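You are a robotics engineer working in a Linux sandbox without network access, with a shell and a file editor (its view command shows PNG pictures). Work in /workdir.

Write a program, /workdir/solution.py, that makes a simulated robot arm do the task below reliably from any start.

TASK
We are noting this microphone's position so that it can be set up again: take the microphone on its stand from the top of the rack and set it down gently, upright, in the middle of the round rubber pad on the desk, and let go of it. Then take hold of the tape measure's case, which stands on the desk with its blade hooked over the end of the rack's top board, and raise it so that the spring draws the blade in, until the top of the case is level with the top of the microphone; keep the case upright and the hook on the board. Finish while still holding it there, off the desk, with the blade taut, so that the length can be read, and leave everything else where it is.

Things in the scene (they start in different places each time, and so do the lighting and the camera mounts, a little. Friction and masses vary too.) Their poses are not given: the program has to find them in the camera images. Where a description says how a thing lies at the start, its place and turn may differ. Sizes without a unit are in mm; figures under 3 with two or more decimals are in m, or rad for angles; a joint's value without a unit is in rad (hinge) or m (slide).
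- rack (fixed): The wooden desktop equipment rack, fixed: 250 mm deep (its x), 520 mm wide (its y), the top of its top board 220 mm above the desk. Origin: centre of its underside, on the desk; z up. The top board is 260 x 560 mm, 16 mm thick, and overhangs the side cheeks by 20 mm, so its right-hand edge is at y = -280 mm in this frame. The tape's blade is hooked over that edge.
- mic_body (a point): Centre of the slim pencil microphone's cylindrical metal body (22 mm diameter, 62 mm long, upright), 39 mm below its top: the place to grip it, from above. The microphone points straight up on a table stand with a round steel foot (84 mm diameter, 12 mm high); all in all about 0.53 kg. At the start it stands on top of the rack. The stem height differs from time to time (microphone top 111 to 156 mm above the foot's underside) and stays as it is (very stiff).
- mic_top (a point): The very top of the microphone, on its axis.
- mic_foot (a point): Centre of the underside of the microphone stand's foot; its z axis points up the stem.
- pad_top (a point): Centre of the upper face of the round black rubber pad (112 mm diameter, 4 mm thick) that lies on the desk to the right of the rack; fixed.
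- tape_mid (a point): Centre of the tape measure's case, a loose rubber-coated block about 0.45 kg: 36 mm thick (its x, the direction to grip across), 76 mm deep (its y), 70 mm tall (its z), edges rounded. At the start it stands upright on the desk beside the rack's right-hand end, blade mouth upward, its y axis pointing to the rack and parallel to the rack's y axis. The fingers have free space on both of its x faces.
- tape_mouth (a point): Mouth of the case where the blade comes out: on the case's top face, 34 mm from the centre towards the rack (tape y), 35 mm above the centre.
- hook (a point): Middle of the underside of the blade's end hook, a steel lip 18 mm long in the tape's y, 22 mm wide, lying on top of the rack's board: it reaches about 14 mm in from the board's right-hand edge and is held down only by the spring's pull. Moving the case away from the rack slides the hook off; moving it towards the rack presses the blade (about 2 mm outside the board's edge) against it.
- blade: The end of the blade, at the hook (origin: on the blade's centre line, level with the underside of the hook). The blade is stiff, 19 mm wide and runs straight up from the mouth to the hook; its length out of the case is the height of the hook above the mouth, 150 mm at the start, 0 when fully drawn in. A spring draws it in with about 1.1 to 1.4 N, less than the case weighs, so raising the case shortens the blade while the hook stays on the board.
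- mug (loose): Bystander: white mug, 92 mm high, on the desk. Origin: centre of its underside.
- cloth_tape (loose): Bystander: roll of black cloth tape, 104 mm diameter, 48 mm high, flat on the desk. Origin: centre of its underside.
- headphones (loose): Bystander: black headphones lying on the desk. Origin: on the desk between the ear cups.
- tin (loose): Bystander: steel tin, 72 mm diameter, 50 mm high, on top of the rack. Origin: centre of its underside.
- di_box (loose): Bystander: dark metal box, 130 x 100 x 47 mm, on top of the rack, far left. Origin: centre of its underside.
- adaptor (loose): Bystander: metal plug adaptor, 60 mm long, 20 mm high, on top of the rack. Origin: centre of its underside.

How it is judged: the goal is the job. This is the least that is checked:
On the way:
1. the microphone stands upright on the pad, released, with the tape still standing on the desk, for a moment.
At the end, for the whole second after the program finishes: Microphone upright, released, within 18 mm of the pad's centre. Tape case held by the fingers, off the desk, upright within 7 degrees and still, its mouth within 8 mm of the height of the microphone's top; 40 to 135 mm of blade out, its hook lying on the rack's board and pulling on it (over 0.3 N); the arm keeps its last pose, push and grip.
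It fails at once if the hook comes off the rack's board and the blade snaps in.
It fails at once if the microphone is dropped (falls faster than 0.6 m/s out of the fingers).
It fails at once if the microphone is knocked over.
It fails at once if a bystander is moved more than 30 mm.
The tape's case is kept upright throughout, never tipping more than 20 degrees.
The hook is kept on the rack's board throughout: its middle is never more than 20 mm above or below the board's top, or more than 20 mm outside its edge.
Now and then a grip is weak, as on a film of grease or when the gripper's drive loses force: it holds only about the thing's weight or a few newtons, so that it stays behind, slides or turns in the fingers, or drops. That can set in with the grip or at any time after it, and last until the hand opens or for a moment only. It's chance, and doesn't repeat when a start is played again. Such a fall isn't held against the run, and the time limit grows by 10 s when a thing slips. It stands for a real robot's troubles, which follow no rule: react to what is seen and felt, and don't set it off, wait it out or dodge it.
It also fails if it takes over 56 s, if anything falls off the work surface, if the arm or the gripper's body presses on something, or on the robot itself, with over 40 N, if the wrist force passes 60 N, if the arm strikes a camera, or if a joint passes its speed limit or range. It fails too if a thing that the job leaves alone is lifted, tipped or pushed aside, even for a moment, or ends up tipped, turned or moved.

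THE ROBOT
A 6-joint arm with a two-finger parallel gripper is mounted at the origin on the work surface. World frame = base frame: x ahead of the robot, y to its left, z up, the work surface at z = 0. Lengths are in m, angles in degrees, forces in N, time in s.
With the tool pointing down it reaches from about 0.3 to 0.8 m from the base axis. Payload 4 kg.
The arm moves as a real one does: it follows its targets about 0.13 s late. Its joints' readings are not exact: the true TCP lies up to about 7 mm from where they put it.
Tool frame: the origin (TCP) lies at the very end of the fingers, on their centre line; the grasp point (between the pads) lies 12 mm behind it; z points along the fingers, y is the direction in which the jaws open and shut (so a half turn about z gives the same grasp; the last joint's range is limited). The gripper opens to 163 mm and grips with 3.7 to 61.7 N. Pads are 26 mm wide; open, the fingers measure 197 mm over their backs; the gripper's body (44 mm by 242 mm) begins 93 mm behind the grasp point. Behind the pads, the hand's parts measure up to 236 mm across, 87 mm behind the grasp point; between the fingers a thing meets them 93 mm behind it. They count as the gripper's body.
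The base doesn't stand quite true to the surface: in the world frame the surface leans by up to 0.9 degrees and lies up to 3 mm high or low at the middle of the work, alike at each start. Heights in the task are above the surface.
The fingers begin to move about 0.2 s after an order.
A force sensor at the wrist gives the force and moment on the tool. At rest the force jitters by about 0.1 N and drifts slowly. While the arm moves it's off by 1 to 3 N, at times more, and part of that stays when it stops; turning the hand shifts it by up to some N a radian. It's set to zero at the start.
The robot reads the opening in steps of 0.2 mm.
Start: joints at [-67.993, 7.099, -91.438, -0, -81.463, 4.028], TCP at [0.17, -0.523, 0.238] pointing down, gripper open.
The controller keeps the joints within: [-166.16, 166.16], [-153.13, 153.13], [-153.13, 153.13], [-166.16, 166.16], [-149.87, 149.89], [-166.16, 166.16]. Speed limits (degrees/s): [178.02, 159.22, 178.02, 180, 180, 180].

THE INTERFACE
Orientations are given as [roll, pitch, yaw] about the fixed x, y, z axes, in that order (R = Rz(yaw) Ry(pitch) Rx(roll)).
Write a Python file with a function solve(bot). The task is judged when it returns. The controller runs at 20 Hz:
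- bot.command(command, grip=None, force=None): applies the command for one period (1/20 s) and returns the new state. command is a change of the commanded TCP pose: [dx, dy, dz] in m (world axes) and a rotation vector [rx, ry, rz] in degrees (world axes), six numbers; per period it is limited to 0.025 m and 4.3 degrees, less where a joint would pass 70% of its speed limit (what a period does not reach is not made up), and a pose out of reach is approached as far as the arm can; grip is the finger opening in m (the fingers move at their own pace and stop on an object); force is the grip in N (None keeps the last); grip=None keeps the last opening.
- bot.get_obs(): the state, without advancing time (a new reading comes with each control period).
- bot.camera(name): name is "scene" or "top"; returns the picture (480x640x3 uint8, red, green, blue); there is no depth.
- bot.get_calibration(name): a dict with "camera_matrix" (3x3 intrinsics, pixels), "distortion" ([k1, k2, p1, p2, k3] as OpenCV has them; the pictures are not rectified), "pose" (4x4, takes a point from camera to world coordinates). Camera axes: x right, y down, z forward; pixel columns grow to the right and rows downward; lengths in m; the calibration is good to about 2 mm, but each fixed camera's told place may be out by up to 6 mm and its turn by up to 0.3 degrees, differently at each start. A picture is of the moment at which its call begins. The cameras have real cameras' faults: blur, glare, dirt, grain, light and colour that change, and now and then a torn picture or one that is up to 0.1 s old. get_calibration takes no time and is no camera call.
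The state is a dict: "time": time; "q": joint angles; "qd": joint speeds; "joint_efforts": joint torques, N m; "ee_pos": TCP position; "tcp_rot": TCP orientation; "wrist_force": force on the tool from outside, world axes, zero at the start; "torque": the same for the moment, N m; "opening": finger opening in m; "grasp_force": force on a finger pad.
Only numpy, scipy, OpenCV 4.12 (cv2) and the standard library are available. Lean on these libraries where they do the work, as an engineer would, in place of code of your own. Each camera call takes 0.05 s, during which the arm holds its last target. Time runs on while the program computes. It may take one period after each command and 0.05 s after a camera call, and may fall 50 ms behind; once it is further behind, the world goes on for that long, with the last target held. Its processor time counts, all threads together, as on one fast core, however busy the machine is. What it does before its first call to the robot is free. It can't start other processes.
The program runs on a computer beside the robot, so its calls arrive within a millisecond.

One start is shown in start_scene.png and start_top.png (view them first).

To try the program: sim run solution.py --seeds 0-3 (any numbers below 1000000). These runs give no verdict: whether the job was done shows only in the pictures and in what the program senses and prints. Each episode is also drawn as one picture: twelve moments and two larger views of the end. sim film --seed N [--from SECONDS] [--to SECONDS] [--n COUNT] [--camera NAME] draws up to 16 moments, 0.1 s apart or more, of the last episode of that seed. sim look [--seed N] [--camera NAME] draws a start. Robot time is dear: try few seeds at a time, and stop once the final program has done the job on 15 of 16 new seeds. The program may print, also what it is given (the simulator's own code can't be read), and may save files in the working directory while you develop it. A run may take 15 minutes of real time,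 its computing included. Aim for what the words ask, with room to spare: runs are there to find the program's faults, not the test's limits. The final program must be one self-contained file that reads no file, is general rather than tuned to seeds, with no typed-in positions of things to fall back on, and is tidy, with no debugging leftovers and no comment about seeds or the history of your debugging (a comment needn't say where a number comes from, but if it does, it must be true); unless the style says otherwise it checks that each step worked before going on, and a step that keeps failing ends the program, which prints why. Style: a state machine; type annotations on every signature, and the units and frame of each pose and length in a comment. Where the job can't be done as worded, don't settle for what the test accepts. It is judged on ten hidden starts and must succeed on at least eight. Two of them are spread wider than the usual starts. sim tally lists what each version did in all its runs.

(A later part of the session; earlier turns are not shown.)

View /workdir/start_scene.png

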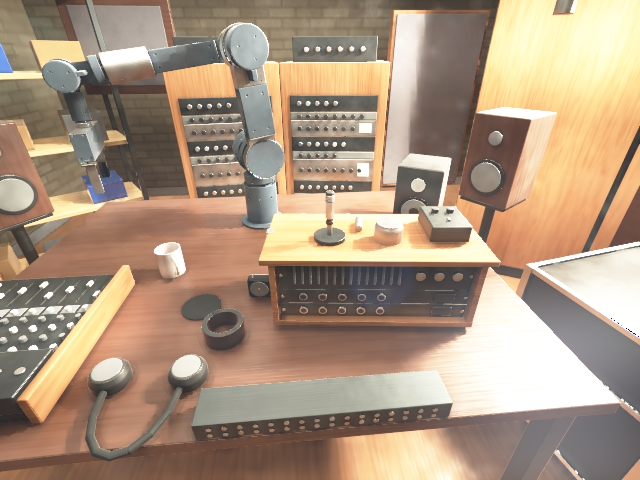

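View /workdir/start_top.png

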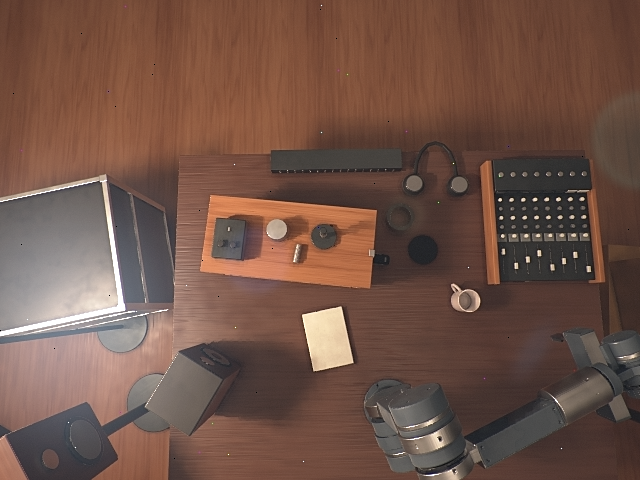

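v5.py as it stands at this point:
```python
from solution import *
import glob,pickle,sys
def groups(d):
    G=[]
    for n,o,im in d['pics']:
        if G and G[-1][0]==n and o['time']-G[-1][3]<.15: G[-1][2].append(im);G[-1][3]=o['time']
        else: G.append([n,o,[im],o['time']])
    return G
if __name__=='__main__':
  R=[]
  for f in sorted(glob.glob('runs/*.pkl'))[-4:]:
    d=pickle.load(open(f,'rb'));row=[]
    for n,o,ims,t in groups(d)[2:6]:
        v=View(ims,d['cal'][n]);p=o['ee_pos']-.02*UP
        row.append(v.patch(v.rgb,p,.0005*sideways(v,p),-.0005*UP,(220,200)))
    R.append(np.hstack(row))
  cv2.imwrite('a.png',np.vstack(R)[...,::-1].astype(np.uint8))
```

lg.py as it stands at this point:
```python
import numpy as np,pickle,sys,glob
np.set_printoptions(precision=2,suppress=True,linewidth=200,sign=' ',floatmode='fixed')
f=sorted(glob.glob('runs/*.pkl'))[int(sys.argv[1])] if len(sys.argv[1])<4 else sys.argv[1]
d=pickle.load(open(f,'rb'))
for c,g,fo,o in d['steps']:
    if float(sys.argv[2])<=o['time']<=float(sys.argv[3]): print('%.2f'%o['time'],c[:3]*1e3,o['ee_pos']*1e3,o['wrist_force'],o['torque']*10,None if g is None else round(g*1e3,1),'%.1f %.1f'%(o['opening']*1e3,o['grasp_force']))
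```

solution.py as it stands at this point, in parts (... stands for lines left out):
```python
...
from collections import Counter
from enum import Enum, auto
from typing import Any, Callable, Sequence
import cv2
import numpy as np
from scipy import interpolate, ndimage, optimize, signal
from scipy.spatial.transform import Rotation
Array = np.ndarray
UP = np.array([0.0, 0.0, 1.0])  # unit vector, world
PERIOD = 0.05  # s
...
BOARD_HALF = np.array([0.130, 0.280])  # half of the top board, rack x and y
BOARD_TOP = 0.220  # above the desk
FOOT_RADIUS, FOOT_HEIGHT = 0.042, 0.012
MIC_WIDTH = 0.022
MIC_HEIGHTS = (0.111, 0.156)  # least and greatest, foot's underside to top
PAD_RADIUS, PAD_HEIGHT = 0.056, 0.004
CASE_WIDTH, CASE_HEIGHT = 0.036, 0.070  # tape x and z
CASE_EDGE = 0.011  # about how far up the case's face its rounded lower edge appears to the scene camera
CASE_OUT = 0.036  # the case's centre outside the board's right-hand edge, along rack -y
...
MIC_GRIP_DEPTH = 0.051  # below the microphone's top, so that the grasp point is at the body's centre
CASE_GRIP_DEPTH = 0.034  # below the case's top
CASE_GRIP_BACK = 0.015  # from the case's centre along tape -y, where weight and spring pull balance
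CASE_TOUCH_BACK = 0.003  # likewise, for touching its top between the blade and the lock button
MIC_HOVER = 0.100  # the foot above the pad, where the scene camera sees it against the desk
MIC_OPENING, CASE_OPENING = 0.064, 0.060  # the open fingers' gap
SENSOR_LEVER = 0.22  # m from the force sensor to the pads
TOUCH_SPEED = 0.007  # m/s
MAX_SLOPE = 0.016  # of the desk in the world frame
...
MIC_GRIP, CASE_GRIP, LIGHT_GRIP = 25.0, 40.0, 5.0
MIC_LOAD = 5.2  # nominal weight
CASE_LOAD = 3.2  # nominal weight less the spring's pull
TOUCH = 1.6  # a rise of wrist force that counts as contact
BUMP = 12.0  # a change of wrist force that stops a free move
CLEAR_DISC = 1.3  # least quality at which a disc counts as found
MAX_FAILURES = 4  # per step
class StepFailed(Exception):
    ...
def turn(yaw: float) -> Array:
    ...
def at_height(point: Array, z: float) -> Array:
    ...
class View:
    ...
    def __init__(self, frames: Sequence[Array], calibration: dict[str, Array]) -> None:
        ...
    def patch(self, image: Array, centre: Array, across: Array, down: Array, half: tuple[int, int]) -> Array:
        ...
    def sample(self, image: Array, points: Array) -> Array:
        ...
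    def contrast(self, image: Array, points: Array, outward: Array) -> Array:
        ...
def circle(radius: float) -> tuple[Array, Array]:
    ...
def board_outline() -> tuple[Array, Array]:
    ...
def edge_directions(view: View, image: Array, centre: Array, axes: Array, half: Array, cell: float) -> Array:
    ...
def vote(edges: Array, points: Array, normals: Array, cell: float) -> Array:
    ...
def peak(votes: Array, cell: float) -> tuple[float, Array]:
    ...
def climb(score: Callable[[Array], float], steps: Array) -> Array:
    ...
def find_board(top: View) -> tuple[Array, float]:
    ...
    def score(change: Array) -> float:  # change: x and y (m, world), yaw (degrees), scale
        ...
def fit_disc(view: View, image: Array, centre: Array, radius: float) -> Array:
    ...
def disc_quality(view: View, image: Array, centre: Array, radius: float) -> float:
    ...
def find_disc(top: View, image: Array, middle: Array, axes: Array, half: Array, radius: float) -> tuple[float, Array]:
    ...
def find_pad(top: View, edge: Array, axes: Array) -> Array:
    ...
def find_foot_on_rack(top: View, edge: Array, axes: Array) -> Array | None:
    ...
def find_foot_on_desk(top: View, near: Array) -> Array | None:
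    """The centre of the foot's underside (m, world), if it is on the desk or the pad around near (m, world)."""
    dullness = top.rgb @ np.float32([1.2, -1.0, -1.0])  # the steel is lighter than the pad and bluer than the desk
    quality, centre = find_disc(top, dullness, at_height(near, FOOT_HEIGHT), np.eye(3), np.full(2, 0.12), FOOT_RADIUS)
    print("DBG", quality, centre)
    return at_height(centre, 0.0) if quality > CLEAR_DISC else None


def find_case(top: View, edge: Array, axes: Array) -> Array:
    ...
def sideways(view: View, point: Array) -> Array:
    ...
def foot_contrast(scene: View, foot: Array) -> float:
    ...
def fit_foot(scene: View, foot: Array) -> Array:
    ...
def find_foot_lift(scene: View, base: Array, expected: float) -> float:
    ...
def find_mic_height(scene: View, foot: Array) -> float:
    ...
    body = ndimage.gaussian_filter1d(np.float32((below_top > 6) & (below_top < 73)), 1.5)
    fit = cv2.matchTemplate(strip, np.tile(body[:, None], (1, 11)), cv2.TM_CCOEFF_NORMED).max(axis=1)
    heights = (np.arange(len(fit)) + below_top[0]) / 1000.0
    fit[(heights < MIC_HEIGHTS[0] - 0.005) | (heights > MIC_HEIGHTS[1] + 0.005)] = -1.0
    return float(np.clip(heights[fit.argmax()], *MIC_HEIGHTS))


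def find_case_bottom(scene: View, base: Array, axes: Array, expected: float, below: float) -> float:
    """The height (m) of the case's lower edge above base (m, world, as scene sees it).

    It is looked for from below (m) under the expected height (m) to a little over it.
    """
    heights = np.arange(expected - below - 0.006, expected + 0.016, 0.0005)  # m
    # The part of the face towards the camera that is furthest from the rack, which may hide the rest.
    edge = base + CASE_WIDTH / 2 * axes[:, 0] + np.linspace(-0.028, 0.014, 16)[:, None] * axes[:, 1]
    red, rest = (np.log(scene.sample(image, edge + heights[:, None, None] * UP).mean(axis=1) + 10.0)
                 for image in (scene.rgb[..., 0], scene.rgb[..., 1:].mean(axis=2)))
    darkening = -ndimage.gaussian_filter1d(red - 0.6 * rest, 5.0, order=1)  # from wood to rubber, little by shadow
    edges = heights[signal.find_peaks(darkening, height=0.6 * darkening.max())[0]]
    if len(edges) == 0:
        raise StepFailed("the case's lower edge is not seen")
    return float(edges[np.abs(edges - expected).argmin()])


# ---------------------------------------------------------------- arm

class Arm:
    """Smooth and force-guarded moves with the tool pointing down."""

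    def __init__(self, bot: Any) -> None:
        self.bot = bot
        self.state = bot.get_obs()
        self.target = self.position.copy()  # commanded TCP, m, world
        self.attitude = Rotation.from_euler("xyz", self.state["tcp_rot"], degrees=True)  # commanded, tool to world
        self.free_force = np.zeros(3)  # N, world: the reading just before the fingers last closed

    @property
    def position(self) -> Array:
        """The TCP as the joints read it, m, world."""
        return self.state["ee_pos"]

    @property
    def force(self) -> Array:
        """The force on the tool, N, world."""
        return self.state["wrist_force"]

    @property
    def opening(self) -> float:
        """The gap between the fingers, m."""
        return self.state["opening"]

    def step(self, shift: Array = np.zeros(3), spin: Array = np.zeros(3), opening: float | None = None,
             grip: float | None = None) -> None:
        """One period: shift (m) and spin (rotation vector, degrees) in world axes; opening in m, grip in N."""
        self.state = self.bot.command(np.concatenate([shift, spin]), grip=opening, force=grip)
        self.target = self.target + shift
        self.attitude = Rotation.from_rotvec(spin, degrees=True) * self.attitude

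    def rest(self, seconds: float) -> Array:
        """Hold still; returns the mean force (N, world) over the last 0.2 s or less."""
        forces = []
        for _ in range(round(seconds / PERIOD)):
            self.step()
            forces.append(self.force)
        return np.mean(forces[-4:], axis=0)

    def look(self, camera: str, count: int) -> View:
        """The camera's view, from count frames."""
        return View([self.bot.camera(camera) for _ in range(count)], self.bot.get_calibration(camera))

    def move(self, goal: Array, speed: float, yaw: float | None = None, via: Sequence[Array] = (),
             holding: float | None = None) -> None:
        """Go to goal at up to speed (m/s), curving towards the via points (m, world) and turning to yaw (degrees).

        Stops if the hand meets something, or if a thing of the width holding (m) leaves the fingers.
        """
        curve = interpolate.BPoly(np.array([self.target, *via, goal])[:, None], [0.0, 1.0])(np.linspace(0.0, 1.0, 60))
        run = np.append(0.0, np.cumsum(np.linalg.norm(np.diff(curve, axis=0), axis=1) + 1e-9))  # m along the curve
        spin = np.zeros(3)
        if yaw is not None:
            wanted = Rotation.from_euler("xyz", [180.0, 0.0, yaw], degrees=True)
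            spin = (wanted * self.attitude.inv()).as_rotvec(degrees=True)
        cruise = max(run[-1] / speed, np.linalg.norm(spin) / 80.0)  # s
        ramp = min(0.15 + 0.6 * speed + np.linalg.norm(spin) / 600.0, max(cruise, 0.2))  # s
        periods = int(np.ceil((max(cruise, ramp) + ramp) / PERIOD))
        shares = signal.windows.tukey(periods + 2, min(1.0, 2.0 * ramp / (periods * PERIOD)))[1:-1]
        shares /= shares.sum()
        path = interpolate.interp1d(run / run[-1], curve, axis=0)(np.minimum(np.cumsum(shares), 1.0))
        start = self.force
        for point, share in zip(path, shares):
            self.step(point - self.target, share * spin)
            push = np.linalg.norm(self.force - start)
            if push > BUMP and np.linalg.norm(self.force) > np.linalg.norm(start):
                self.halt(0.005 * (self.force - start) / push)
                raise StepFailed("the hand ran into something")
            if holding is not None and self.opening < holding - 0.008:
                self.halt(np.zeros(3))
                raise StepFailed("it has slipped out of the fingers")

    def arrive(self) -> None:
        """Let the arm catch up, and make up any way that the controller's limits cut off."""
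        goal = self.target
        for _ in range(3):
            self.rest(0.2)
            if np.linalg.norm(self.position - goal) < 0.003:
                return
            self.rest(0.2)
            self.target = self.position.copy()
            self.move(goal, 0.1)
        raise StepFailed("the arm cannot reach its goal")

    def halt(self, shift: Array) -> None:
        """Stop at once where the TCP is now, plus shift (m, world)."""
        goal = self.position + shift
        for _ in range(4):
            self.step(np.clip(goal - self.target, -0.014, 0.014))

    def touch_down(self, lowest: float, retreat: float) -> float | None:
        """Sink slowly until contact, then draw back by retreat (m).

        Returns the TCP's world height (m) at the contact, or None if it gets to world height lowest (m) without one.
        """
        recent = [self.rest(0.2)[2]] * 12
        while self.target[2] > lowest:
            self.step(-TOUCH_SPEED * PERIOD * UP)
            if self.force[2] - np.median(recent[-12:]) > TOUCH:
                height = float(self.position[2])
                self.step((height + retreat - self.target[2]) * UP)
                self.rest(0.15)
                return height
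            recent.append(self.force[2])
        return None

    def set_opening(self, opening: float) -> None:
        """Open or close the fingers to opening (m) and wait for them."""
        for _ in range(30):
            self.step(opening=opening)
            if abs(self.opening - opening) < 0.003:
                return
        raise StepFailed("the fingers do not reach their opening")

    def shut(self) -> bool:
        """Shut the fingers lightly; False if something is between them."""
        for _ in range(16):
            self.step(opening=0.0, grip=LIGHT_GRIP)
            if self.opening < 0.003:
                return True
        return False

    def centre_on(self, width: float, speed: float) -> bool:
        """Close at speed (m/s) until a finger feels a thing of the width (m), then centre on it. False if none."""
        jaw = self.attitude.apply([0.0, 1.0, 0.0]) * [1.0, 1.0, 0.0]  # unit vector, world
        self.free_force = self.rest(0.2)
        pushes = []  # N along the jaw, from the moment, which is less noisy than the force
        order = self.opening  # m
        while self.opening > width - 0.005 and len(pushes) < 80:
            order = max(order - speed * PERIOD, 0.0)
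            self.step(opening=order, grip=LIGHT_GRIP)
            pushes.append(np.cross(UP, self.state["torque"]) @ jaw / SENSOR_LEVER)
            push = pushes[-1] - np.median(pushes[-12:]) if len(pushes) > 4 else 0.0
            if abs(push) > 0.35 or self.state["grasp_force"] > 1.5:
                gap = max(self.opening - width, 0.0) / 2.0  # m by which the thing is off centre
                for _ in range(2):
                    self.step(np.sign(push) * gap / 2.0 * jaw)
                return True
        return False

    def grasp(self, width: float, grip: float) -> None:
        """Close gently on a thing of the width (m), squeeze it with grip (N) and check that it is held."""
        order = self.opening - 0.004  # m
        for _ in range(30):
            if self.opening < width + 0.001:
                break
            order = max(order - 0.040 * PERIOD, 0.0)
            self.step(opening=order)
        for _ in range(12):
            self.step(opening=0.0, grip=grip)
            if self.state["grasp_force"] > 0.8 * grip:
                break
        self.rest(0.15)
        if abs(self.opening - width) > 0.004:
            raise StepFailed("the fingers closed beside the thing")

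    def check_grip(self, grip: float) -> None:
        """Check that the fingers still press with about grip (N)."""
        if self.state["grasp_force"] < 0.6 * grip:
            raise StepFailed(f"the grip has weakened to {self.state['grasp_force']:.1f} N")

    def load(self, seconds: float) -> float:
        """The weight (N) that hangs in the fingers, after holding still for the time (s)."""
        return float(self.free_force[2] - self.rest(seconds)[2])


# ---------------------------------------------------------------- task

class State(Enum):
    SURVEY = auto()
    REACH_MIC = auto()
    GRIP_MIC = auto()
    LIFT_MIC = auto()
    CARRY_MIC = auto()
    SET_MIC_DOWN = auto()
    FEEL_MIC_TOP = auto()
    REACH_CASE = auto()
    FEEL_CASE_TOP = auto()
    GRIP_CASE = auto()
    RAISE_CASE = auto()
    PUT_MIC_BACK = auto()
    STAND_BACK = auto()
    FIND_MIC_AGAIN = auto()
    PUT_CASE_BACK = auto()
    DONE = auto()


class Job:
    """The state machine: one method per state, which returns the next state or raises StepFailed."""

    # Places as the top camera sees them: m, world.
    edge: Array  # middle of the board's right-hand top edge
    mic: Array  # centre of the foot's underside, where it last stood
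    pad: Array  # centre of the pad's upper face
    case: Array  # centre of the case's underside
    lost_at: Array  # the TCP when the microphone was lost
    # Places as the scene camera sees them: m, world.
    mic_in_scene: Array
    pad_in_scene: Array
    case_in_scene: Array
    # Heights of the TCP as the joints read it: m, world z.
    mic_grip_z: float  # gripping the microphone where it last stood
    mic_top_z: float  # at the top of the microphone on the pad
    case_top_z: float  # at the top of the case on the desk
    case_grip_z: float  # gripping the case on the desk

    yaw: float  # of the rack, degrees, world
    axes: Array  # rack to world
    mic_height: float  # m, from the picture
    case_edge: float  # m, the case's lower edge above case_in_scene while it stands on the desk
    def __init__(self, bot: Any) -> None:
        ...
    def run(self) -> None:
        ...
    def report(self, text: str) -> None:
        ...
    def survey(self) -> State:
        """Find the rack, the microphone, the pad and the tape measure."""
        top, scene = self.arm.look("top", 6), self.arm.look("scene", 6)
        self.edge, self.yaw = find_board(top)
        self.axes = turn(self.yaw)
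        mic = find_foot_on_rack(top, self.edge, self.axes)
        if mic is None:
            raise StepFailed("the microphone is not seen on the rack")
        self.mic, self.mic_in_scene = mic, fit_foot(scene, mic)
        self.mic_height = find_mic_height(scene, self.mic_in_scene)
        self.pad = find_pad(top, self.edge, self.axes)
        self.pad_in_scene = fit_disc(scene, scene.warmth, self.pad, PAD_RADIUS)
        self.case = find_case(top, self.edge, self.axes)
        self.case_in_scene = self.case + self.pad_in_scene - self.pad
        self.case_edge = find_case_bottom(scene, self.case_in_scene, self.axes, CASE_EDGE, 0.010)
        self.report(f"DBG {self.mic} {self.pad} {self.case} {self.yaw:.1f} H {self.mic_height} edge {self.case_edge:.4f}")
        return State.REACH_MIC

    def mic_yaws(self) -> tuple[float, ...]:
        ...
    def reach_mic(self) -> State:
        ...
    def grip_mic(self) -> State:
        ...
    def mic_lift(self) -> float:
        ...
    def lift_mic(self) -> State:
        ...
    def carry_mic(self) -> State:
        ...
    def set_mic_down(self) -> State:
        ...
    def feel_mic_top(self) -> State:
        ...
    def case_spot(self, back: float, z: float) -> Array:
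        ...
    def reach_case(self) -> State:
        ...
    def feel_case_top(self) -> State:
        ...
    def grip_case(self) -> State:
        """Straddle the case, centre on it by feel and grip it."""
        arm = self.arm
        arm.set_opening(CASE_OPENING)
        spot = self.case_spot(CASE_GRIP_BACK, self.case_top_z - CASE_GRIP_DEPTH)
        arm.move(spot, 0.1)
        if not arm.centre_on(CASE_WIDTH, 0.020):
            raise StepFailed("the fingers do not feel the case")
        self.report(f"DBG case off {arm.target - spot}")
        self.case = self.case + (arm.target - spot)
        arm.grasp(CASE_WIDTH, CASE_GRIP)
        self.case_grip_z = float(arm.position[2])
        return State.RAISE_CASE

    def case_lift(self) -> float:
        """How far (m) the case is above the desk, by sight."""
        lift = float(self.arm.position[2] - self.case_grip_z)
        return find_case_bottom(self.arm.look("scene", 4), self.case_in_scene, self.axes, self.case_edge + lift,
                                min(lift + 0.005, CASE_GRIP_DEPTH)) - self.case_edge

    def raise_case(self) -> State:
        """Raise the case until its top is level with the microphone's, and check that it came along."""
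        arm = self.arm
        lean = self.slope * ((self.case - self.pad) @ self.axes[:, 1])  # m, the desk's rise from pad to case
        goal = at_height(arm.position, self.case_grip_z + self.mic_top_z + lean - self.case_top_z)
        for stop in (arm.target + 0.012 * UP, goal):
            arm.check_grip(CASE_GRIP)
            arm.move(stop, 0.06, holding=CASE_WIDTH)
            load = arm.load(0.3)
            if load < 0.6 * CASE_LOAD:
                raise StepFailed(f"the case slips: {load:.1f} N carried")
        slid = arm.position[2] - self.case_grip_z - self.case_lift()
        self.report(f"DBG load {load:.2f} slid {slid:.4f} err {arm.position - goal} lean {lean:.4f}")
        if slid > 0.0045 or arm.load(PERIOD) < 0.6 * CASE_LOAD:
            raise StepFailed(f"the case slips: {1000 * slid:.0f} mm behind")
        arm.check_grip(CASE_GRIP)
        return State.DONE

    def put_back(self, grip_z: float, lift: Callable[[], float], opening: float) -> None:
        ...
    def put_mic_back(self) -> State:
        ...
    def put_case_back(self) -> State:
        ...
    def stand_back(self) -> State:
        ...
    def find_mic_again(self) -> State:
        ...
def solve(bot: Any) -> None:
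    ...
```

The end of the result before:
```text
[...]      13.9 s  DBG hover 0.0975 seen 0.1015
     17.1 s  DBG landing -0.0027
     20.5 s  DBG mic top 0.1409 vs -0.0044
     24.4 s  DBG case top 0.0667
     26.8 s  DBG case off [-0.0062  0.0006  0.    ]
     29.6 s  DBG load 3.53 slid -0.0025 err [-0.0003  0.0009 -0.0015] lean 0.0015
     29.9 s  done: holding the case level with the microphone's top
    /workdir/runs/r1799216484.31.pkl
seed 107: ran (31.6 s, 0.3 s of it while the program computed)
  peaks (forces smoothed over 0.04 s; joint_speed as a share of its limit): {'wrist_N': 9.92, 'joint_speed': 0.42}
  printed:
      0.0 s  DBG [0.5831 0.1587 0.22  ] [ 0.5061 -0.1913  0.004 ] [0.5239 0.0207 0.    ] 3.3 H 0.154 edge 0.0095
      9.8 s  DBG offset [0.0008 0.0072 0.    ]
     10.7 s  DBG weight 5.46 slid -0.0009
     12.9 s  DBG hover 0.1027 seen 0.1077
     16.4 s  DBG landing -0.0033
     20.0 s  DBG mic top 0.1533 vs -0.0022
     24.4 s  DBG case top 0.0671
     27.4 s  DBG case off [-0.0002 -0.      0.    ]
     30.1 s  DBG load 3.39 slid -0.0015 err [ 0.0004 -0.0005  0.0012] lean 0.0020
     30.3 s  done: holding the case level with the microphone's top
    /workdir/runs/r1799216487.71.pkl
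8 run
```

```bash
cd /workdir; cat > wrap.py <<'E'

_solve = solve
def solve(bot):
    import pickle, time, traceback
    log = {'steps': [], 'pics': [], 'cal': {n: bot.get_calibration(n) for n in ('scene', 'top')}}
    inj = globals().get('inject')
    class P:
        def __getattr__(s, n): return getattr(bot, n)
        def command(s, c, grip=None, force=None):
            if inj: grip, force = inj(j, bot.get_obs(), grip, force)
            o = bot.command(c, grip=grip, force=force); log['steps'].append((np.array(c), grip, force, o)); return o
        def camera(s, n):
            o = bot.get_obs(); im = bot.camera(n); log['pics'].append((n, o, im)); return im
    np.set_printoptions(precision=4, suppress=True)
    try:
        j = Job(P()); j.run()
        for _ in range(4): j.arm.step()
        sc = j.arm.look('scene', 6); top = j.arm.look('top', 6)
        m = find_foot_on_desk(top, j.pad)
        print('AFTER mic-pad', None if m is None else (m - j.pad)[:2], 'load %.2f' % j.arm.load(.1), 'slid %.4f' % (j.arm.position[2] - j.case_grip_z - j.case_lift()))
    except Exception: print(traceback.format_exc())
    name = '/workdir/runs/r%.2f.pkl' % time.time(); print(name)
    pickle.dump(log, open(name, 'wb'))
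E
cat > inj.py <<'E'

S={'n':0,'done':False}
def inject(j,o,grip,force):
    if S['done']: return grip,force
    w=o['opening'];z=o['ee_pos'][2]
    if S['n']==0:
        mic=hasattr(j,'mic_grip_z') and not hasattr(j,'mic_top_z');case=hasattr(j,'case_grip_z')
        go={'micstay':mic,'micdrop':mic and z<j.mic_grip_z-.09,'micmid':mic and (o['ee_pos']-j.edge)@j.axes[:,1]<-.13,'casedrop':case and z>j.case_grip_z+.04,'caseslide':case and z>j.case_grip_z+.03}[MODE]
        if not go: return grip,force
        print('INJECT',MODE,o['time']);S['w']=w
    S['n']+=1
    N={'micstay':14,'micdrop':6,'micmid':6,'casedrop':6,'caseslide':2}[MODE]
    if S['n']<=N: return S['w']+(.0008 if MODE=='caseslide' else .004),force
    S['done']=True
    return 0.0,force
E
i=108; for m in micstay micdrop casedrop caseslide; do (cat solution.py; echo "MODE='$m'"; cat inj.py wrap.py) > dev_$m.py; sim run dev_$m.py --seeds $i | grep -v drawn; i=$((i+1)); done
```

```text
seed 108: ran (37.03 s, 0.38 s of it while the program computed)
  peaks (forces smoothed over 0.04 s; joint_speed as a share of its limit): {'wrist_N': 10.86, 'joint_speed': 0.42}
  printed:
      0.0 s  DBG [0.4818 0.0507 0.22  ] [ 0.4552 -0.2783  0.004 ] [ 0.4649 -0.0613  0.    ] -2.1 H 0.119 edge 0.0115
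      9.8 s  DBG offset [0.002  0.0026 0.    ]
    INJECT micstay 9.825
     10.7 s  DBG weight 0.24 slid 0.0241
     10.7 s  LIFT_MIC failed: the microphone slips: 0.2 N carried, 24 mm behind
     15.3 s  DBG offset [0.002  0.0026 0.    ]
     16.2 s  DBG weight 5.44 slid 0.0001
     19.1 s  DBG hover 0.0974 seen 0.1034
     22.2 s  DBG landing -0.0040
     25.4 s  DBG mic top 0.1167 vs -0.0031
     29.4 s  DBG case top 0.0666
     32.0 s  DBG case off [-0.0033  0.0001  0.    ]
     34.3 s  DBG load 3.46 slid -0.0015 err [-0.0006  0.     -0.0018] lean 0.0026
     34.6 s  done: holding the case level with the microphone's top
    DBG 1.5229971408843994 [ 0.4583 -0.2797  0.012 ]
    AFTER mic-pad [ 0.0031 -0.0014] load 3.64 slid -0.0015
    /workdir/runs/r1799216595.14.pkl
1 run
seed 109: ran (42.24 s, 0.39 s of it while the program computed)
  peaks (forces smoothed over 0.04 s; joint_speed as a share of its limit): {'wrist_N': 13.06, 'joint_speed': 0.42}
  printed:
      0.0 s  DBG [0.4773 0.2934 0.22  ] [ 0.5225 -0.103   0.004 ] [0.4913 0.1216 0.    ] -2.4 H 0.146 edge 0.0105
      9.9 s  DBG offset [0.0023 0.0078 0.    ]
     10.7 s  DBG weight 4.79 slid 0.0001
    INJECT micdrop 12.8833
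     13.9 s  DBG hover 0.0978 seen 0.1068
     14.3 s  SET_MIC_DOWN failed: it has slipped out of the fingers
    DBG 1.6602298617362976 [ 0.5291 -0.1045  0.012 ]
     21.4 s  DBG offset [0.0023 0.0078 0.    ]
     22.3 s  DBG weight 5.20 slid 0.0000
     23.5 s  DBG hover 0.0983 seen 0.1003
     26.5 s  DBG landing 0.0001
     30.4 s  DBG mic top 0.1410 vs -0.0072
     34.2 s  DBG case top 0.0684
     36.9 s  DBG case off [-0.0023  0.0001  0.    ]
     39.5 s  DBG load 3.57 slid -0.0015 err [-0.0004  0.0014 -0.0016] lean 0.0000
     39.8 s  done: holding the case level with the microphone's top
    DBG 1.3628650307655334 [ 0.5233 -0.1038  0.012 ]
    AFTER mic-pad [ 0.0007 -0.0008] load 3.61 slid -0.0015
    /workdir/runs/r1799216678.71.pkl
1 run
seed 110: ran (43.86 s, 0.36 s of it while the program computed)
  peaks (forces smoothed over 0.04 s; joint_speed as a share of its limit): {'wrist_N': 16.06, 'joint_speed': 0.42}
  printed:
      0.0 s  DBG [0.6455 0.1545 0.22  ] [ 0.5723 -0.129   0.004 ] [0.5667 0.0533 0.    ] -0.1 H 0.135 edge 0.0125
     10.4 s  DBG offset [ 0.0087 -0.0004  0.    ]
     11.2 s  DBG weight 5.79 slid 0.0003
     14.1 s  DBG hover 0.0982 seen 0.1012
     17.4 s  DBG landing -0.0025
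     20.1 s  DBG mic top 0.1384 vs 0.0014
     25.1 s  DBG case top 0.0670
     27.4 s  DBG case off [-0.0067  0.      0.    ]
    INJECT casedrop 29.35
     30.2 s  RAISE_CASE failed: the case slips: -0.1 N carried
     33.7 s  DBG case off [-0.0003  0.      0.    ]
     34.5 s  RAISE_CASE failed: the hand ran into something
     38.5 s  DBG case off [ 0.0023 -0.      0.    ]
     41.1 s  DBG load 3.76 slid -0.0030 err [0.0007 0.     0.0012] lean 0.0016
     41.4 s  done: holding the case level with the microphone's top
    DBG 1.4350552558898926 [ 0.5749 -0.1269  0.012 ]
    AFTER mic-pad [0.0027 0.0021] load 3.69 slid -0.0030
    /workdir/runs/r1799216768.86.pkl
1 run
seed 111: ran (40.23 s, 0.47 s of it while the program computed)
  peaks (forces smoothed over 0.04 s; joint_speed as a share of its limit): {'wrist_N': 6.8, 'joint_speed': 0.42}
  printed:
      0.0 s  DBG [0.662  0.2351 0.22  ] [ 0.5478 -0.1388  0.004 ] [0.5815 0.0707 0.    ] 4.3 H 0.124 edge 0.0110
     10.3 s  DBG offset [-0.0004  0.0049  0.    ]
     11.2 s  DBG weight 4.82 slid 0.0001
     13.5 s  DBG hover 0.1022 seen 0.1062
     17.2 s  DBG landing -0.0031
     20.5 s  DBG mic top 0.1253 vs -0.0004
     24.7 s  DBG case top 0.0673
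     27.6 s  DBG case off [0.0007 0.0001 0.    ]
    INJECT caseslide 29.0167
     29.8 s  DBG load 2.98 slid 0.0300 err [ 0.0005 -0.0004  0.0013] lean 0.0018
     29.8 s  RAISE_CASE failed: the case slips: 30 mm behind
     35.3 s  DBG case off [-0. -0.  0.]
     37.5 s  DBG load 3.57 slid -0.0000 err [0.0004 0.0002 0.0012] lean 0.0018
     37.7 s  done: holding the case level with the microphone's top
    DBG 1.531700849533081 [ 0.5477 -0.1396  0.012 ]
    AFTER mic-pad [-0.0002 -0.0008] load 3.36 slid -0.0000
    /workdir/runs/r1799216851.14.pkl
1 run
```

```bash
cd /workdir; python3 lg.py runs/r1799216768.86.pkl 33.2 35.2; python3 lg.py runs/r1799216768.86.pkl 27.1 28.6; cat > v9.py <<'E'
from v5 import *
R=[]
for f in sorted(glob.glob('runs/*.pkl'))[:8]:
    d=pickle.load(open(f,'rb'));G=groups(d);V=[View(g[2],d['cal'][g[0]]) for g in G]
    edge,yaw=find_board(V[0]);ax=turn(yaw);pad=find_pad(V[0],edge,ax);c=find_case(V[0],edge,ax)
    base=c+fit_disc(V[1],V[1].warmth,pad,.056)-pad
    e=find_case_bottom(V[1],base,ax,.011,.01)
    zs=[o['ee_pos'][2] for _,_,_,o in d['steps'] if o['grasp_force']>35];lift=zs[-1]-zs[3]
    col=[]
    for v,l in((V[1],0),(V[-1],lift)):
        p=v.patch(v.rgb,base+.018*ax[:,0]+(e+l+.02)*UP,.0005*ax[:,1],-.0005*UP,(120,140));p=np.clip(p*1.5,0,255);p[180,:50]=(0,255,0);p[180,-50:]=(0,255,0);col.append(p)
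    R.append(np.vstack(col))
cv2.imwrite('a.png',np.hstack(R)[...,::-1].astype(np.uint8))
E
python3 v9.py
```

View /workdir/a.png

```text
33.20 [ 0.00  0.00  0.00] [ 568.97   38.01   33.70] [-0.37 -0.03  0.14] [-0.27  0.06 -0.15] 39.9 44.5 0.0
33.25 [ 0.00  0.00  0.00] [ 568.97   38.01   33.70] [-0.31 -0.02  0.26] [-0.18 -0.02 -0.01] 38.9 43.4 0.0
33.30 [ 0.00  0.00  0.00] [ 568.96   38.07   33.69] [-0.31  0.06  0.23] [-0.20 -0.02 -0.13] 37.9 42.5 0.0
33.35 [ 0.00  0.00  0.00] [ 568.95   38.13   33.68] [-0.31  0.09  0.24] [ 0.07  0.04  0.01] 36.9 41.4 0.0
33.40 [ 0.00  0.00  0.00] [ 568.94   38.13   33.68] [-0.30  0.08  0.31] [-0.05 -0.26 -0.14] 35.9 40.4 0.0
33.45 [ 0.00  0.00  0.00] [ 568.94   38.13   33.68] [-0.21  0.04  0.32] [ 0.08  0.02  0.14] 34.9 39.5 0.0
33.50 [ 0.00  0.00  0.00] [ 568.94   38.13   33.68] [-0.29  0.19  0.25] [-0.03  0.24 -0.26] 33.9 38.4 0.0
33.55 [ 0.00  0.00  0.00] [ 568.94   38.13   33.67] [-0.52  0.08  0.51] [-0.17  0.53 -0.28] 32.9 37.5 0.2
33.60 [ 0.00  0.00  0.00] [ 568.84   38.11   33.66] [-6.23 -0.64  5.42] [-2.17 13.62  0.12] 31.9 36.6 3.1
33.65 [-0.14  0.00  0.00] [ 568.86   38.10   33.70] [-5.21 -2.35  3.36] [-5.41 11.84  0.55] None 36.0 5.0
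33.70 [-0.14  0.00  0.00] [ 568.86   38.10   33.73] [-5.08 -2.42  1.85] [-5.51 11.44  0.53] None 36.0 5.0
33.75 [ 0.00  0.00  0.00] [ 568.91   38.10   33.77] [-3.00 -2.60 -0.80] [-5.87  7.07  0.35] 0.0 35.7 40.0
33.80 [ 0.00  0.00  0.00] [ 568.93   38.11   33.80] [-2.27 -2.79 -2.09] [-6.48  5.31  0.25] None 35.7 40.0
33.85 [ 0.00  0.00  0.00] [ 568.94   38.10   33.82] [-2.12 -2.88 -2.55] [-6.51  4.80  0.18] None 35.7 40.0
33.90 [ 0.00  0.00  0.00] [ 568.94   38.11   33.82] [-2.06 -2.85 -2.72] [-6.37  4.64  0.39] None 35.7 40.0
33.95 [ 0.00  0.00  0.33] [ 568.95   38.11   33.84] [-1.93 -2.71 -2.96] [-6.54  4.04  0.22] None 35.7 40.0
34.00 [ 0.00  0.00  1.16] [ 568.97   38.11   33.88] [-1.26 -3.00 -4.06] [-6.98  2.65  0.09] None 35.7 40.0
34.05 [ 0.00  0.00  2.03] [ 569.07   38.11   34.09] [-0.89 -3.47 -5.08] [-8.52  1.49 -0.12] None 35.7 40.0
34.10 [ 0.00  0.00  2.48] [ 569.28   38.12   34.68] [-0.81 -5.24 -6.56] [-12.79   1.38  -0.14] None 35.7 40.0
34.15 [ 0.00  0.00  2.48] [ 569.11   38.08   35.84] [ 1.20 -7.24 -7.64] [-16.97  -2.14  -1.41] None 35.7 40.0
34.20 [ 0.00  0.00  2.03] [ 568.66   37.99   37.48] [ 2.21 -9.64 -8.89] [-21.59  -3.38  -1.77] None 35.7 40.0
34.25 [ 0.00 -0.00  1.16] [ 568.14   37.89   39.35] [  2.57 -12.34 -10.29] [-27.05  -3.55  -2.08] None 35.7 40.0
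34.30 [ 1.47 -3.61 -8.27] [ 567.77   37.83   41.10] [  1.46 -13.61  -9.42] [-28.36  -1.87  -1.70] None 35.7 40.0
34.35 [ 0.00  0.00  0.00] [ 567.82   37.72   41.48] [ 1.47 -9.77 -6.79] [-19.81  -1.57  -1.45] None 35.7 40.0
34.40 [ 0.00  0.00  0.00] [ 568.04   37.40   40.65] [-0.81 -0.82 -3.23] [-1.33  0.22 -0.14] None 35.7 39.9
34.45 [ 0.00  0.00  0.00] [ 568.39   37.22   39.28] [-0.08 -0.41 -3.40] [-0.99 -0.16  0.07] None 35.7 39.9
34.50 [ 0.00  0.00  0.00] [ 568.38   37.00   38.07] [ 0.09 -0.07 -3.56] [-0.63  0.24 -0.02] None 35.7 39.9
34.55 [ 0.00  0.00  0.00] [ 568.48   36.70   37.34] [-0.30  0.36 -3.65] [-0.92  0.22 -0.09] None 35.7 39.9
34.60 [ 0.00  0.00  0.00] [ 568.82   36.38   37.08] [-0.45  0.23 -3.30] [-0.78  0.05  0.06] None 35.7 39.9
34.85 [ 0.00  0.00 -0.01] [ 570.19   35.02   37.51] [-0.34  0.56 -3.22] [-0.78 -0.07 -0.08] None 35.7 39.9
34.90 [ 0.00  0.00 -0.05] [ 570.20   34.87   37.44] [-0.25  0.42 -3.16] [-0.72  0.13 -0.13] None 35.7 39.9
34.95 [ 0.00  0.00 -0.08] [ 570.20   34.76   37.35] [-0.14  0.40 -3.25] [-0.77 -0.08 -0.12] None 35.7 39.9
35.00 [ 0.00  0.00 -0.10] [ 570.20   34.68   37.24] [-0.29  0.50 -3.40] [-0.78 -0.17 -0.06] None 35.7 39.9
35.05 [ 0.00  0.00 -0.10] [ 570.21   34.63   37.13] [-0.03  0.31 -3.50] [-0.96  0.14  0.03] None 35.7 39.9
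35.10 [ 0.00  0.00 -0.08] [ 570.22   34.60   37.01] [-0.15  0.60 -3.31] [-0.95 -0.03 -0.07] None 35.7 39.9
35.15 [ 0.00  0.00 -0.05] [ 570.23   34.57   36.89] [-0.36  0.57 -3.33] [-0.58 -0.22  0.00] None 35.7 39.9
35.20 [ 0.00  0.00 -0.01] [ 570.23   34.56   36.79] [-0.31  0.63 -3.37] [-0.63 -0.18 -0.06] None 35.7 39.9
27.10 [ 0.00  0.00  0.00] [ 575.71   38.00   33.43] [-0.04  0.13 -0.02] [-0.03  0.10 -0.16] 47.9 52.5 0.0
27.15 [ 0.00  0.00  0.00] [ 575.77   38.00   33.56] [-0.14  0.17 -0.13] [-0.08  0.12  0.01] 46.9 51.4 0.0
27.20 [ 0.00  0.00  0.00] [ 575.83   38.01   33.68] [-0.00  0.24 -0.13] [-0.03  0.04 -0.05] 45.9 50.5 0.0
27.25 [ 0.00  0.00  0.00] [ 575.83   38.02   33.76] [-1.58  0.13 -0.42] [-0.13  2.70  0.04] 44.9 49.4 0.7
27.30 [-3.35  0.00  0.00] [ 575.69   37.99   33.72] [-3.15 -0.59  1.87] [-1.96  6.40  0.02] None 48.5 1.4
27.35 [-3.35  0.00  0.00] [ 575.02   37.90   33.61] [-0.10  0.18  0.30] [-0.12 -0.16 -0.27] None 47.4 0.0
27.40 [ 0.00  0.00  0.00] [ 573.62   37.71   33.43] [ 0.18 -0.14 -0.15] [ 0.01 -0.42 -0.13] 41.4 46.5 0.0
27.45 [ 0.00  0.00  0.00] [ 571.15   37.39   33.33] [-0.11  0.33  0.07] [-0.28  0.29 -0.02] 39.4 45.4 0.0
27.50 [ 0.00  0.00  0.00] [ 569.11   37.11   33.53] [-0.66  0.46  0.26] [-0.27  0.71 -0.08] 37.4 45.1 0.0
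27.55 [ 0.00  0.00  0.00] [ 568.44   37.02   33.97] [-0.31  0.35 -0.03] [ 0.07  0.53 -0.37] 35.4 44.9 0.0
27.60 [ 0.00  0.00  0.00] [ 568.68   37.05   34.33] [ 0.17  0.21  0.41] [-0.08 -0.29 -0.07] 33.4 42.7 0.0
27.65 [ 0.00  0.00  0.00] [ 568.72   37.06   34.31] [ 0.10  0.16  0.13] [-0.13 -0.05  0.00] 31.4 40.5 0.0
27.70 [ 0.00  0.00  0.00] [ 568.70   37.06   34.29] [-0.01 -0.01 -0.29] [-0.30 -0.04 -0.13] 29.4 38.6 0.0
27.75 [ 0.00  0.00  0.00] [ 569.05   37.09   34.37] [ 2.95 -1.39  1.54] [-2.66 -6.15 -0.40] 27.4 36.6 1.5
27.80 [ 0.00  0.00  0.00] [ 569.21   37.10   34.37] [ 0.91 -1.13  4.59] [-3.36 -1.10 -0.27] 0.0 35.7 40.0
27.85 [ 0.00  0.00  0.00] [ 569.21   37.10   34.37] [ 0.89 -1.07  4.37] [-3.19 -0.79 -0.45] None 35.7 40.0
27.90 [ 0.00  0.00  0.00] [ 569.21   37.11   34.37] [ 1.06 -1.53  4.46] [-3.96 -0.77 -0.40] None 35.7 40.0
27.95 [ 0.00  0.00  0.00] [ 569.21   37.13   34.36] [ 0.92 -3.88  6.46] [-8.95 -0.49 -0.42] None 35.7 40.0
28.00 [ 0.00  0.00  0.33] [ 569.23   37.13   34.35] [-0.53 -4.12  8.00] [-8.93  2.66 -0.34] None 35.7 40.0
28.05 [ 0.00  0.00  1.16] [ 569.25   37.14   34.35] [-1.22 -4.16  7.35] [-9.07  4.44 -0.03] None 35.7 40.0
28.10 [ 0.00  0.00  2.03] [ 569.23   37.14   34.36] [ 0.56 -4.05  5.62] [-8.56 -0.10 -0.17] None 35.7 40.0
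28.15 [ 0.00  0.00  2.48] [ 569.12   37.19   34.40] [ 2.37 -0.25 -1.56] [-1.42 -3.41 -0.16] None 35.7 40.0
28.20 [ 0.00  0.00  2.48] [ 568.03   37.24   34.60] [ 0.71  0.64 -4.17] [-0.20 -0.19 -0.29] None 35.7 40.0
28.25 [ 0.00  0.00  2.03] [ 566.88   37.32   35.63] [-0.36 -0.24 -4.28] [-0.13  0.47 -0.04] None 35.7 40.0
28.30 [ 0.00  0.00  1.16] [ 566.76   37.48   37.74] [-0.79 -0.34 -3.91] [-0.28  0.37 -0.13] None 35.7 40.0
28.35 [ 0.00  0.00  0.33] [ 567.40   37.68   40.50] [-0.32 -0.92 -2.88] [-0.10  0.22  0.18] None 35.7 40.0
28.40 [ 0.00  0.00  0.00] [ 568.34   37.89   43.14] [ 0.26  0.20 -2.57] [-0.14  0.24  0.29] None 35.7 40.0
28.45 [ 0.00  0.00  0.00] [ 569.17   38.05   45.03] [ 0.14 -0.30 -2.75] [-0.02  0.17  0.23] None 35.7 40.0
28.50 [ 0.00  0.00  0.00] [ 569.55   38.13   45.96] [-0.16  0.19 -2.90] [ 0.05 -0.18 -0.04] None 35.7 40.0
28.55 [ 0.00  0.00  0.00] [ 569.49   38.13   46.11] [-0.50  0.19 -3.40] [-0.09  0.00 -0.01] None 35.7 40.0
28.60 [ 0.00  0.00  0.00] [ 569.39   38.11   46.12] [-0.35  0.13 -3.32] [-0.03  0.00  0.00] None 35.7 40.0
```

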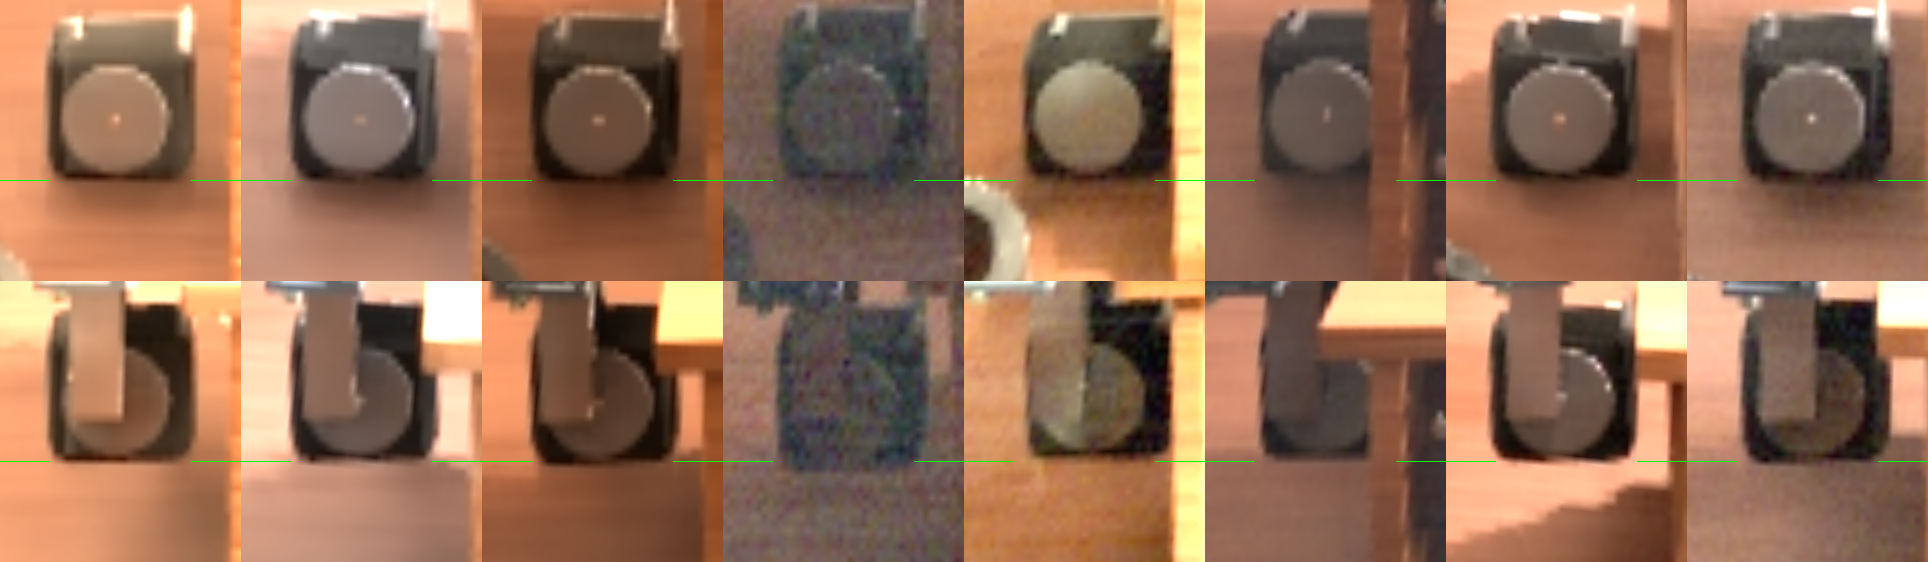

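```bash
cd /workdir; python3 - <<'E'
import re
s=open('solution.py').read()
def rep(a,b):
    global s
    assert a in s,a
    s=s.replace(a,b)
def between(a,b,new):
    global s
    i=s.index(a);j=s.index(b,i);s=s[:i]+new+s[j:]
between("def find_case_bottom","# ---------------------------------------------------------------- arm",'''def visible_case_line(scene: View, base: Array, edge: Array, axes: Array) -> Array:
    """Points (m, world) along the foot of the case's front face that the rack does not hide from the scene camera.

    base is the centre of the case's underside and edge the middle of the board's right-hand edge (m, world).
    """
    line = base + CASE_WIDTH / 2 * axes[:, 0] + np.linspace(-0.028, 0.014, 16)[:, None] * axes[:, 1]
    start, eye = (line - edge) @ axes, (scene.eye - edge) @ axes  # m from edge, rack axes
    at_front = start + (eye - start) * ((BOARD_HALF[0] - start[:, :1]) / (eye[0] - start[:, :1]))
    return line[at_front[:, 1] < 0.0]


def find_case_bottom(scene: View, line: Array, expected: float, below: float) -> float:
    """The height (m) of the case's lower edge above line (m, world, as scene sees it).

    It is looked for from below (m) under the expected height (m) to a little over it. Where the edge is hidden
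    the expected height is returned, which leaves the check to the weight.
    """
    if len(line) < 4:
        return expected
    heights = np.arange(expected - below - 0.006, expected + 0.016, 0.0005)  # m
    red, rest = (np.log(scene.sample(image, line + heights[:, None, None] * UP).mean(axis=1) + 10.0)
                 for image in (scene.rgb[..., 0], scene.rgb[..., 1:].mean(axis=2)))
    darkening = -ndimage.gaussian_filter1d(red - 0.6 * rest, 5.0, order=1)  # from wood to rubber, little by shadow
    edges = heights[signal.find_peaks(darkening, height=0.6 * darkening.max())[0]]
    return float(min(edges, key=lambda height: abs(height - expected), default=expected))


''')
rep("    case_in_scene: Array\n","    case_line: Array  # along the foot of the case's front face, while it stands on the desk\n")
rep("above case_in_scene while it stands on the desk","above case_line while it stands on the desk")
rep('''        self.case_in_scene = self.case + self.pad_in_scene - self.pad
        self.case_edge = find_case_bottom(scene, self.case_in_scene, self.axes, CASE_EDGE, 0.010)
''','''        shift = self.pad_in_scene - self.pad  # m, world: from the top camera's places to the scene camera's
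        self.case_line = visible_case_line(scene, self.case + shift, self.edge + shift, self.axes)
        self.case_edge = find_case_bottom(scene, self.case_line, CASE_EDGE, 0.010)
''')
rep('''        return find_case_bottom(self.arm.look("scene", 4), self.case_in_scene, self.axes, self.case_edge + lift,
                                min(lift + 0.005, CASE_GRIP_DEPTH)) - self.case_edge''','''        below = min(lift + 0.005, CASE_GRIP_DEPTH)
        return find_case_bottom(self.arm.look("scene", 6), self.case_line, self.case_edge + lift, below) - self.case_edge''')
rep('''        arm.grasp(CASE_WIDTH, CASE_GRIP)
''','''        self.case_edge = (self.case_edge + find_case_bottom(arm.look("scene", 6), self.case_line, self.case_edge, 0.005)) / 2
        arm.grasp(CASE_WIDTH, CASE_GRIP)
''')
# look while the fingers are still open
rep('''        self.case_edge = (self.case_edge + find_case_bottom(arm.look("scene", 6), self.case_line, self.case_edge, 0.005)) / 2
''','')
rep('''        if not arm.centre_on(CASE_WIDTH, 0.020):''','''        arm.rest(0.15)
        seen = find_case_bottom(arm.look("scene", 6), self.case_line, self.case_edge, 0.005)
        self.case_edge = (self.case_edge + seen) / 2.0
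        if not arm.centre_on(CASE_WIDTH, 0.020):''')
rep('self.arm.look("top", 6), self.arm.look("scene", 6)','self.arm.look("top", 7), self.arm.look("scene", 8)')
rep("holding: float | None = None) -> None:","holding: float | None = None, give: Array = np.zeros(3)) -> None:")
rep('''leaves the fingers.
''','''leaves the fingers.
        Yields by a few millimetres to a push along give (unit vector, world).
''')
rep('''        for point, share in zip(path, shares):
            self.step(point - self.target, share * spin)
''','''        given = 0.0  # m
        for point, share in zip(path, shares):
            given = min(given + 0.0001 * max((self.force - self.free_force) @ give - 1.5, 0.0), 0.003)
            self.step(point + given * give - self.target, share * spin)
''')
rep('''        goal = at_height(arm.position, self.case_grip_z + self.mic_top_z + lean - self.case_top_z)
        for stop in (arm.target + 0.012 * UP, goal):
            arm.check_grip(CASE_GRIP)
            arm.move(stop, 0.06, holding=CASE_WIDTH)
''','''        level = self.case_grip_z + self.mic_top_z + lean - self.case_top_z  # m, world z of the TCP
        for stop, speed in ((self.case_grip_z + 0.012, 0.03), (level, 0.05)):
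            arm.check_grip(CASE_GRIP)
            # Should the blade rub on the board's edge, the hand gives way from the rack.
            arm.move(at_height(arm.target, stop), speed, holding=CASE_WIDTH, give=-self.axes[:, 1])
''')
rep("err {arm.position - goal}","err {arm.position[2] - level:.4f} cols {len(self.case_line)} Fy {(arm.force-arm.free_force)@self.axes[:,1]:.2f}")
rep('    print("DBG", quality, centre)\n','')
open('solution.py','w').write(s)
E
for p in casedrop:110 micmid:112 micmid:113; do m=${p%:*}; (cat solution.py; echo "MODE='$m'"; cat inj.py wrap.py) > dev_$m.py; sim run dev_$m.py --seeds ${p#*:} ; done
```

```text
seed 110: ran (46.87 s, 0.67 s of it while the program computed)
  peaks (forces smoothed over 0.04 s; joint_speed as a share of its limit): {'wrist_N': 9.85, 'joint_speed': 0.42}
  printed:
      0.0 s  DBG [0.6455 0.1545 0.22  ] [ 0.5723 -0.129   0.004 ] [0.5667 0.0533 0.    ] -0.1 H 0.135 edge 0.0125
     10.8 s  DBG offset [ 0.0087 -0.0004  0.    ]
     11.7 s  DBG weight 6.36 slid 0.0003
     14.5 s  DBG hover 0.0982 seen 0.1012
     17.8 s  DBG landing -0.0026
     20.5 s  DBG mic top 0.1384 vs 0.0014
     25.5 s  DBG case top 0.0670
     28.3 s  DBG case off [-0.0063  0.      0.    ]
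     29.8 s  RAISE_CASE failed: the case slips: 1.6 N carried
     34.6 s  DBG case off [-0.  0.  0.]
    INJECT casedrop 36.4083
     37.2 s  RAISE_CASE failed: it has slipped out of the fingers
     41.1 s  DBG case off [-0.0007  0.      0.    ]
     43.9 s  DBG load 4.02 slid -0.0040 err 0.0014 cols 16 Fy -5.09 lean 0.0016
     44.3 s  done: holding the case level with the microphone's top
    AFTER mic-pad [0.0025 0.0027] load 4.17 slid -0.0040
    /workdir/runs/r1799217058.51.pkl
seed 110 drawn, picture: /workdir/pics/film_48_110.png
1 run
seed 112: ran (43.58 s, 0.53 s of it while the program computed)
  peaks (forces smoothed over 0.04 s; joint_speed as a share of its limit): {'wrist_N': 9.5, 'joint_speed': 0.42}
  printed:
      0.0 s  DBG [0.4979 0.2189 0.22  ] [ 0.4732 -0.0992  0.004 ] [0.4989 0.0733 0.    ] -6.5 H 0.132 edge 0.0095
     10.0 s  DBG offset [-0.0011 -0.0094  0.    ]
     10.9 s  DBG weight 5.08 slid -0.0011
    INJECT micmid 12.1333
     12.9 s  CARRY_MIC failed: it has slipped out of the fingers
     20.6 s  DBG offset [-0.0011 -0.0094  0.    ]
     21.5 s  DBG weight 4.51 slid 0.0000
     22.8 s  DBG hover 0.0996 seen 0.0996
     26.2 s  DBG landing 0.0000
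     31.1 s  DBG mic top 0.1222 vs -0.0134
     34.9 s  DBG case top 0.0678
     38.0 s  DBG case off [-0.0037  0.0004  0.    ]
     40.6 s  DBG load 4.11 slid -0.0015 err -0.0005 cols 13 Fy 0.12 lean 0.0000
     41.0 s  done: holding the case level with the microphone's top
    AFTER mic-pad [ 0.0033 -0.0008] load 4.25 slid -0.0015
    /workdir/runs/r1799217166.25.pkl
seed 112 drawn, picture: /workdir/pics/film_49_112.png
1 run
seed 113: ran (44.87 s, 0.52 s of it while the program computed)
  peaks (forces smoothed over 0.04 s; joint_speed as a share of its limit): {'wrist_N': 11.11, 'joint_speed': 0.42}
  printed:
      0.0 s  DBG [0.5644 0.2316 0.22  ] [ 0.5547 -0.1013  0.004 ] [0.5152 0.0732 0.    ] 1.3 H 0.144 edge 0.0120
     10.6 s  DBG offset [-0.0056 -0.0021  0.    ]
     11.5 s  DBG weight 5.83 slid -0.0007
    INJECT micmid 12.8083
     13.6 s  CARRY_MIC failed: it has slipped out of the fingers
     20.6 s  DBG offset [-0.0056 -0.0021  0.    ]
     21.5 s  DBG weight 5.49 slid 0.0000
     22.8 s  DBG hover 0.1011 seen 0.1031
     26.1 s  DBG landing 0.0003
     31.8 s  DBG mic top 0.1318 vs -0.0173
     35.9 s  DBG case top 0.0677
     38.9 s  DBG case off [-0.0043 -0.0001  0.    ]
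     41.9 s  DBG load 4.12 slid -0.0010 err 0.0012 cols 16 Fy -0.25 lean 0.0000
     42.3 s  done: holding the case level with the microphone's top
    AFTER mic-pad [ 0.002  -0.0006] load 4.38 slid -0.0010
    /workdir/runs/r1799217279.91.pkl
seed 113 drawn, picture: /workdir/pics/film_50_113.png
1 run
```

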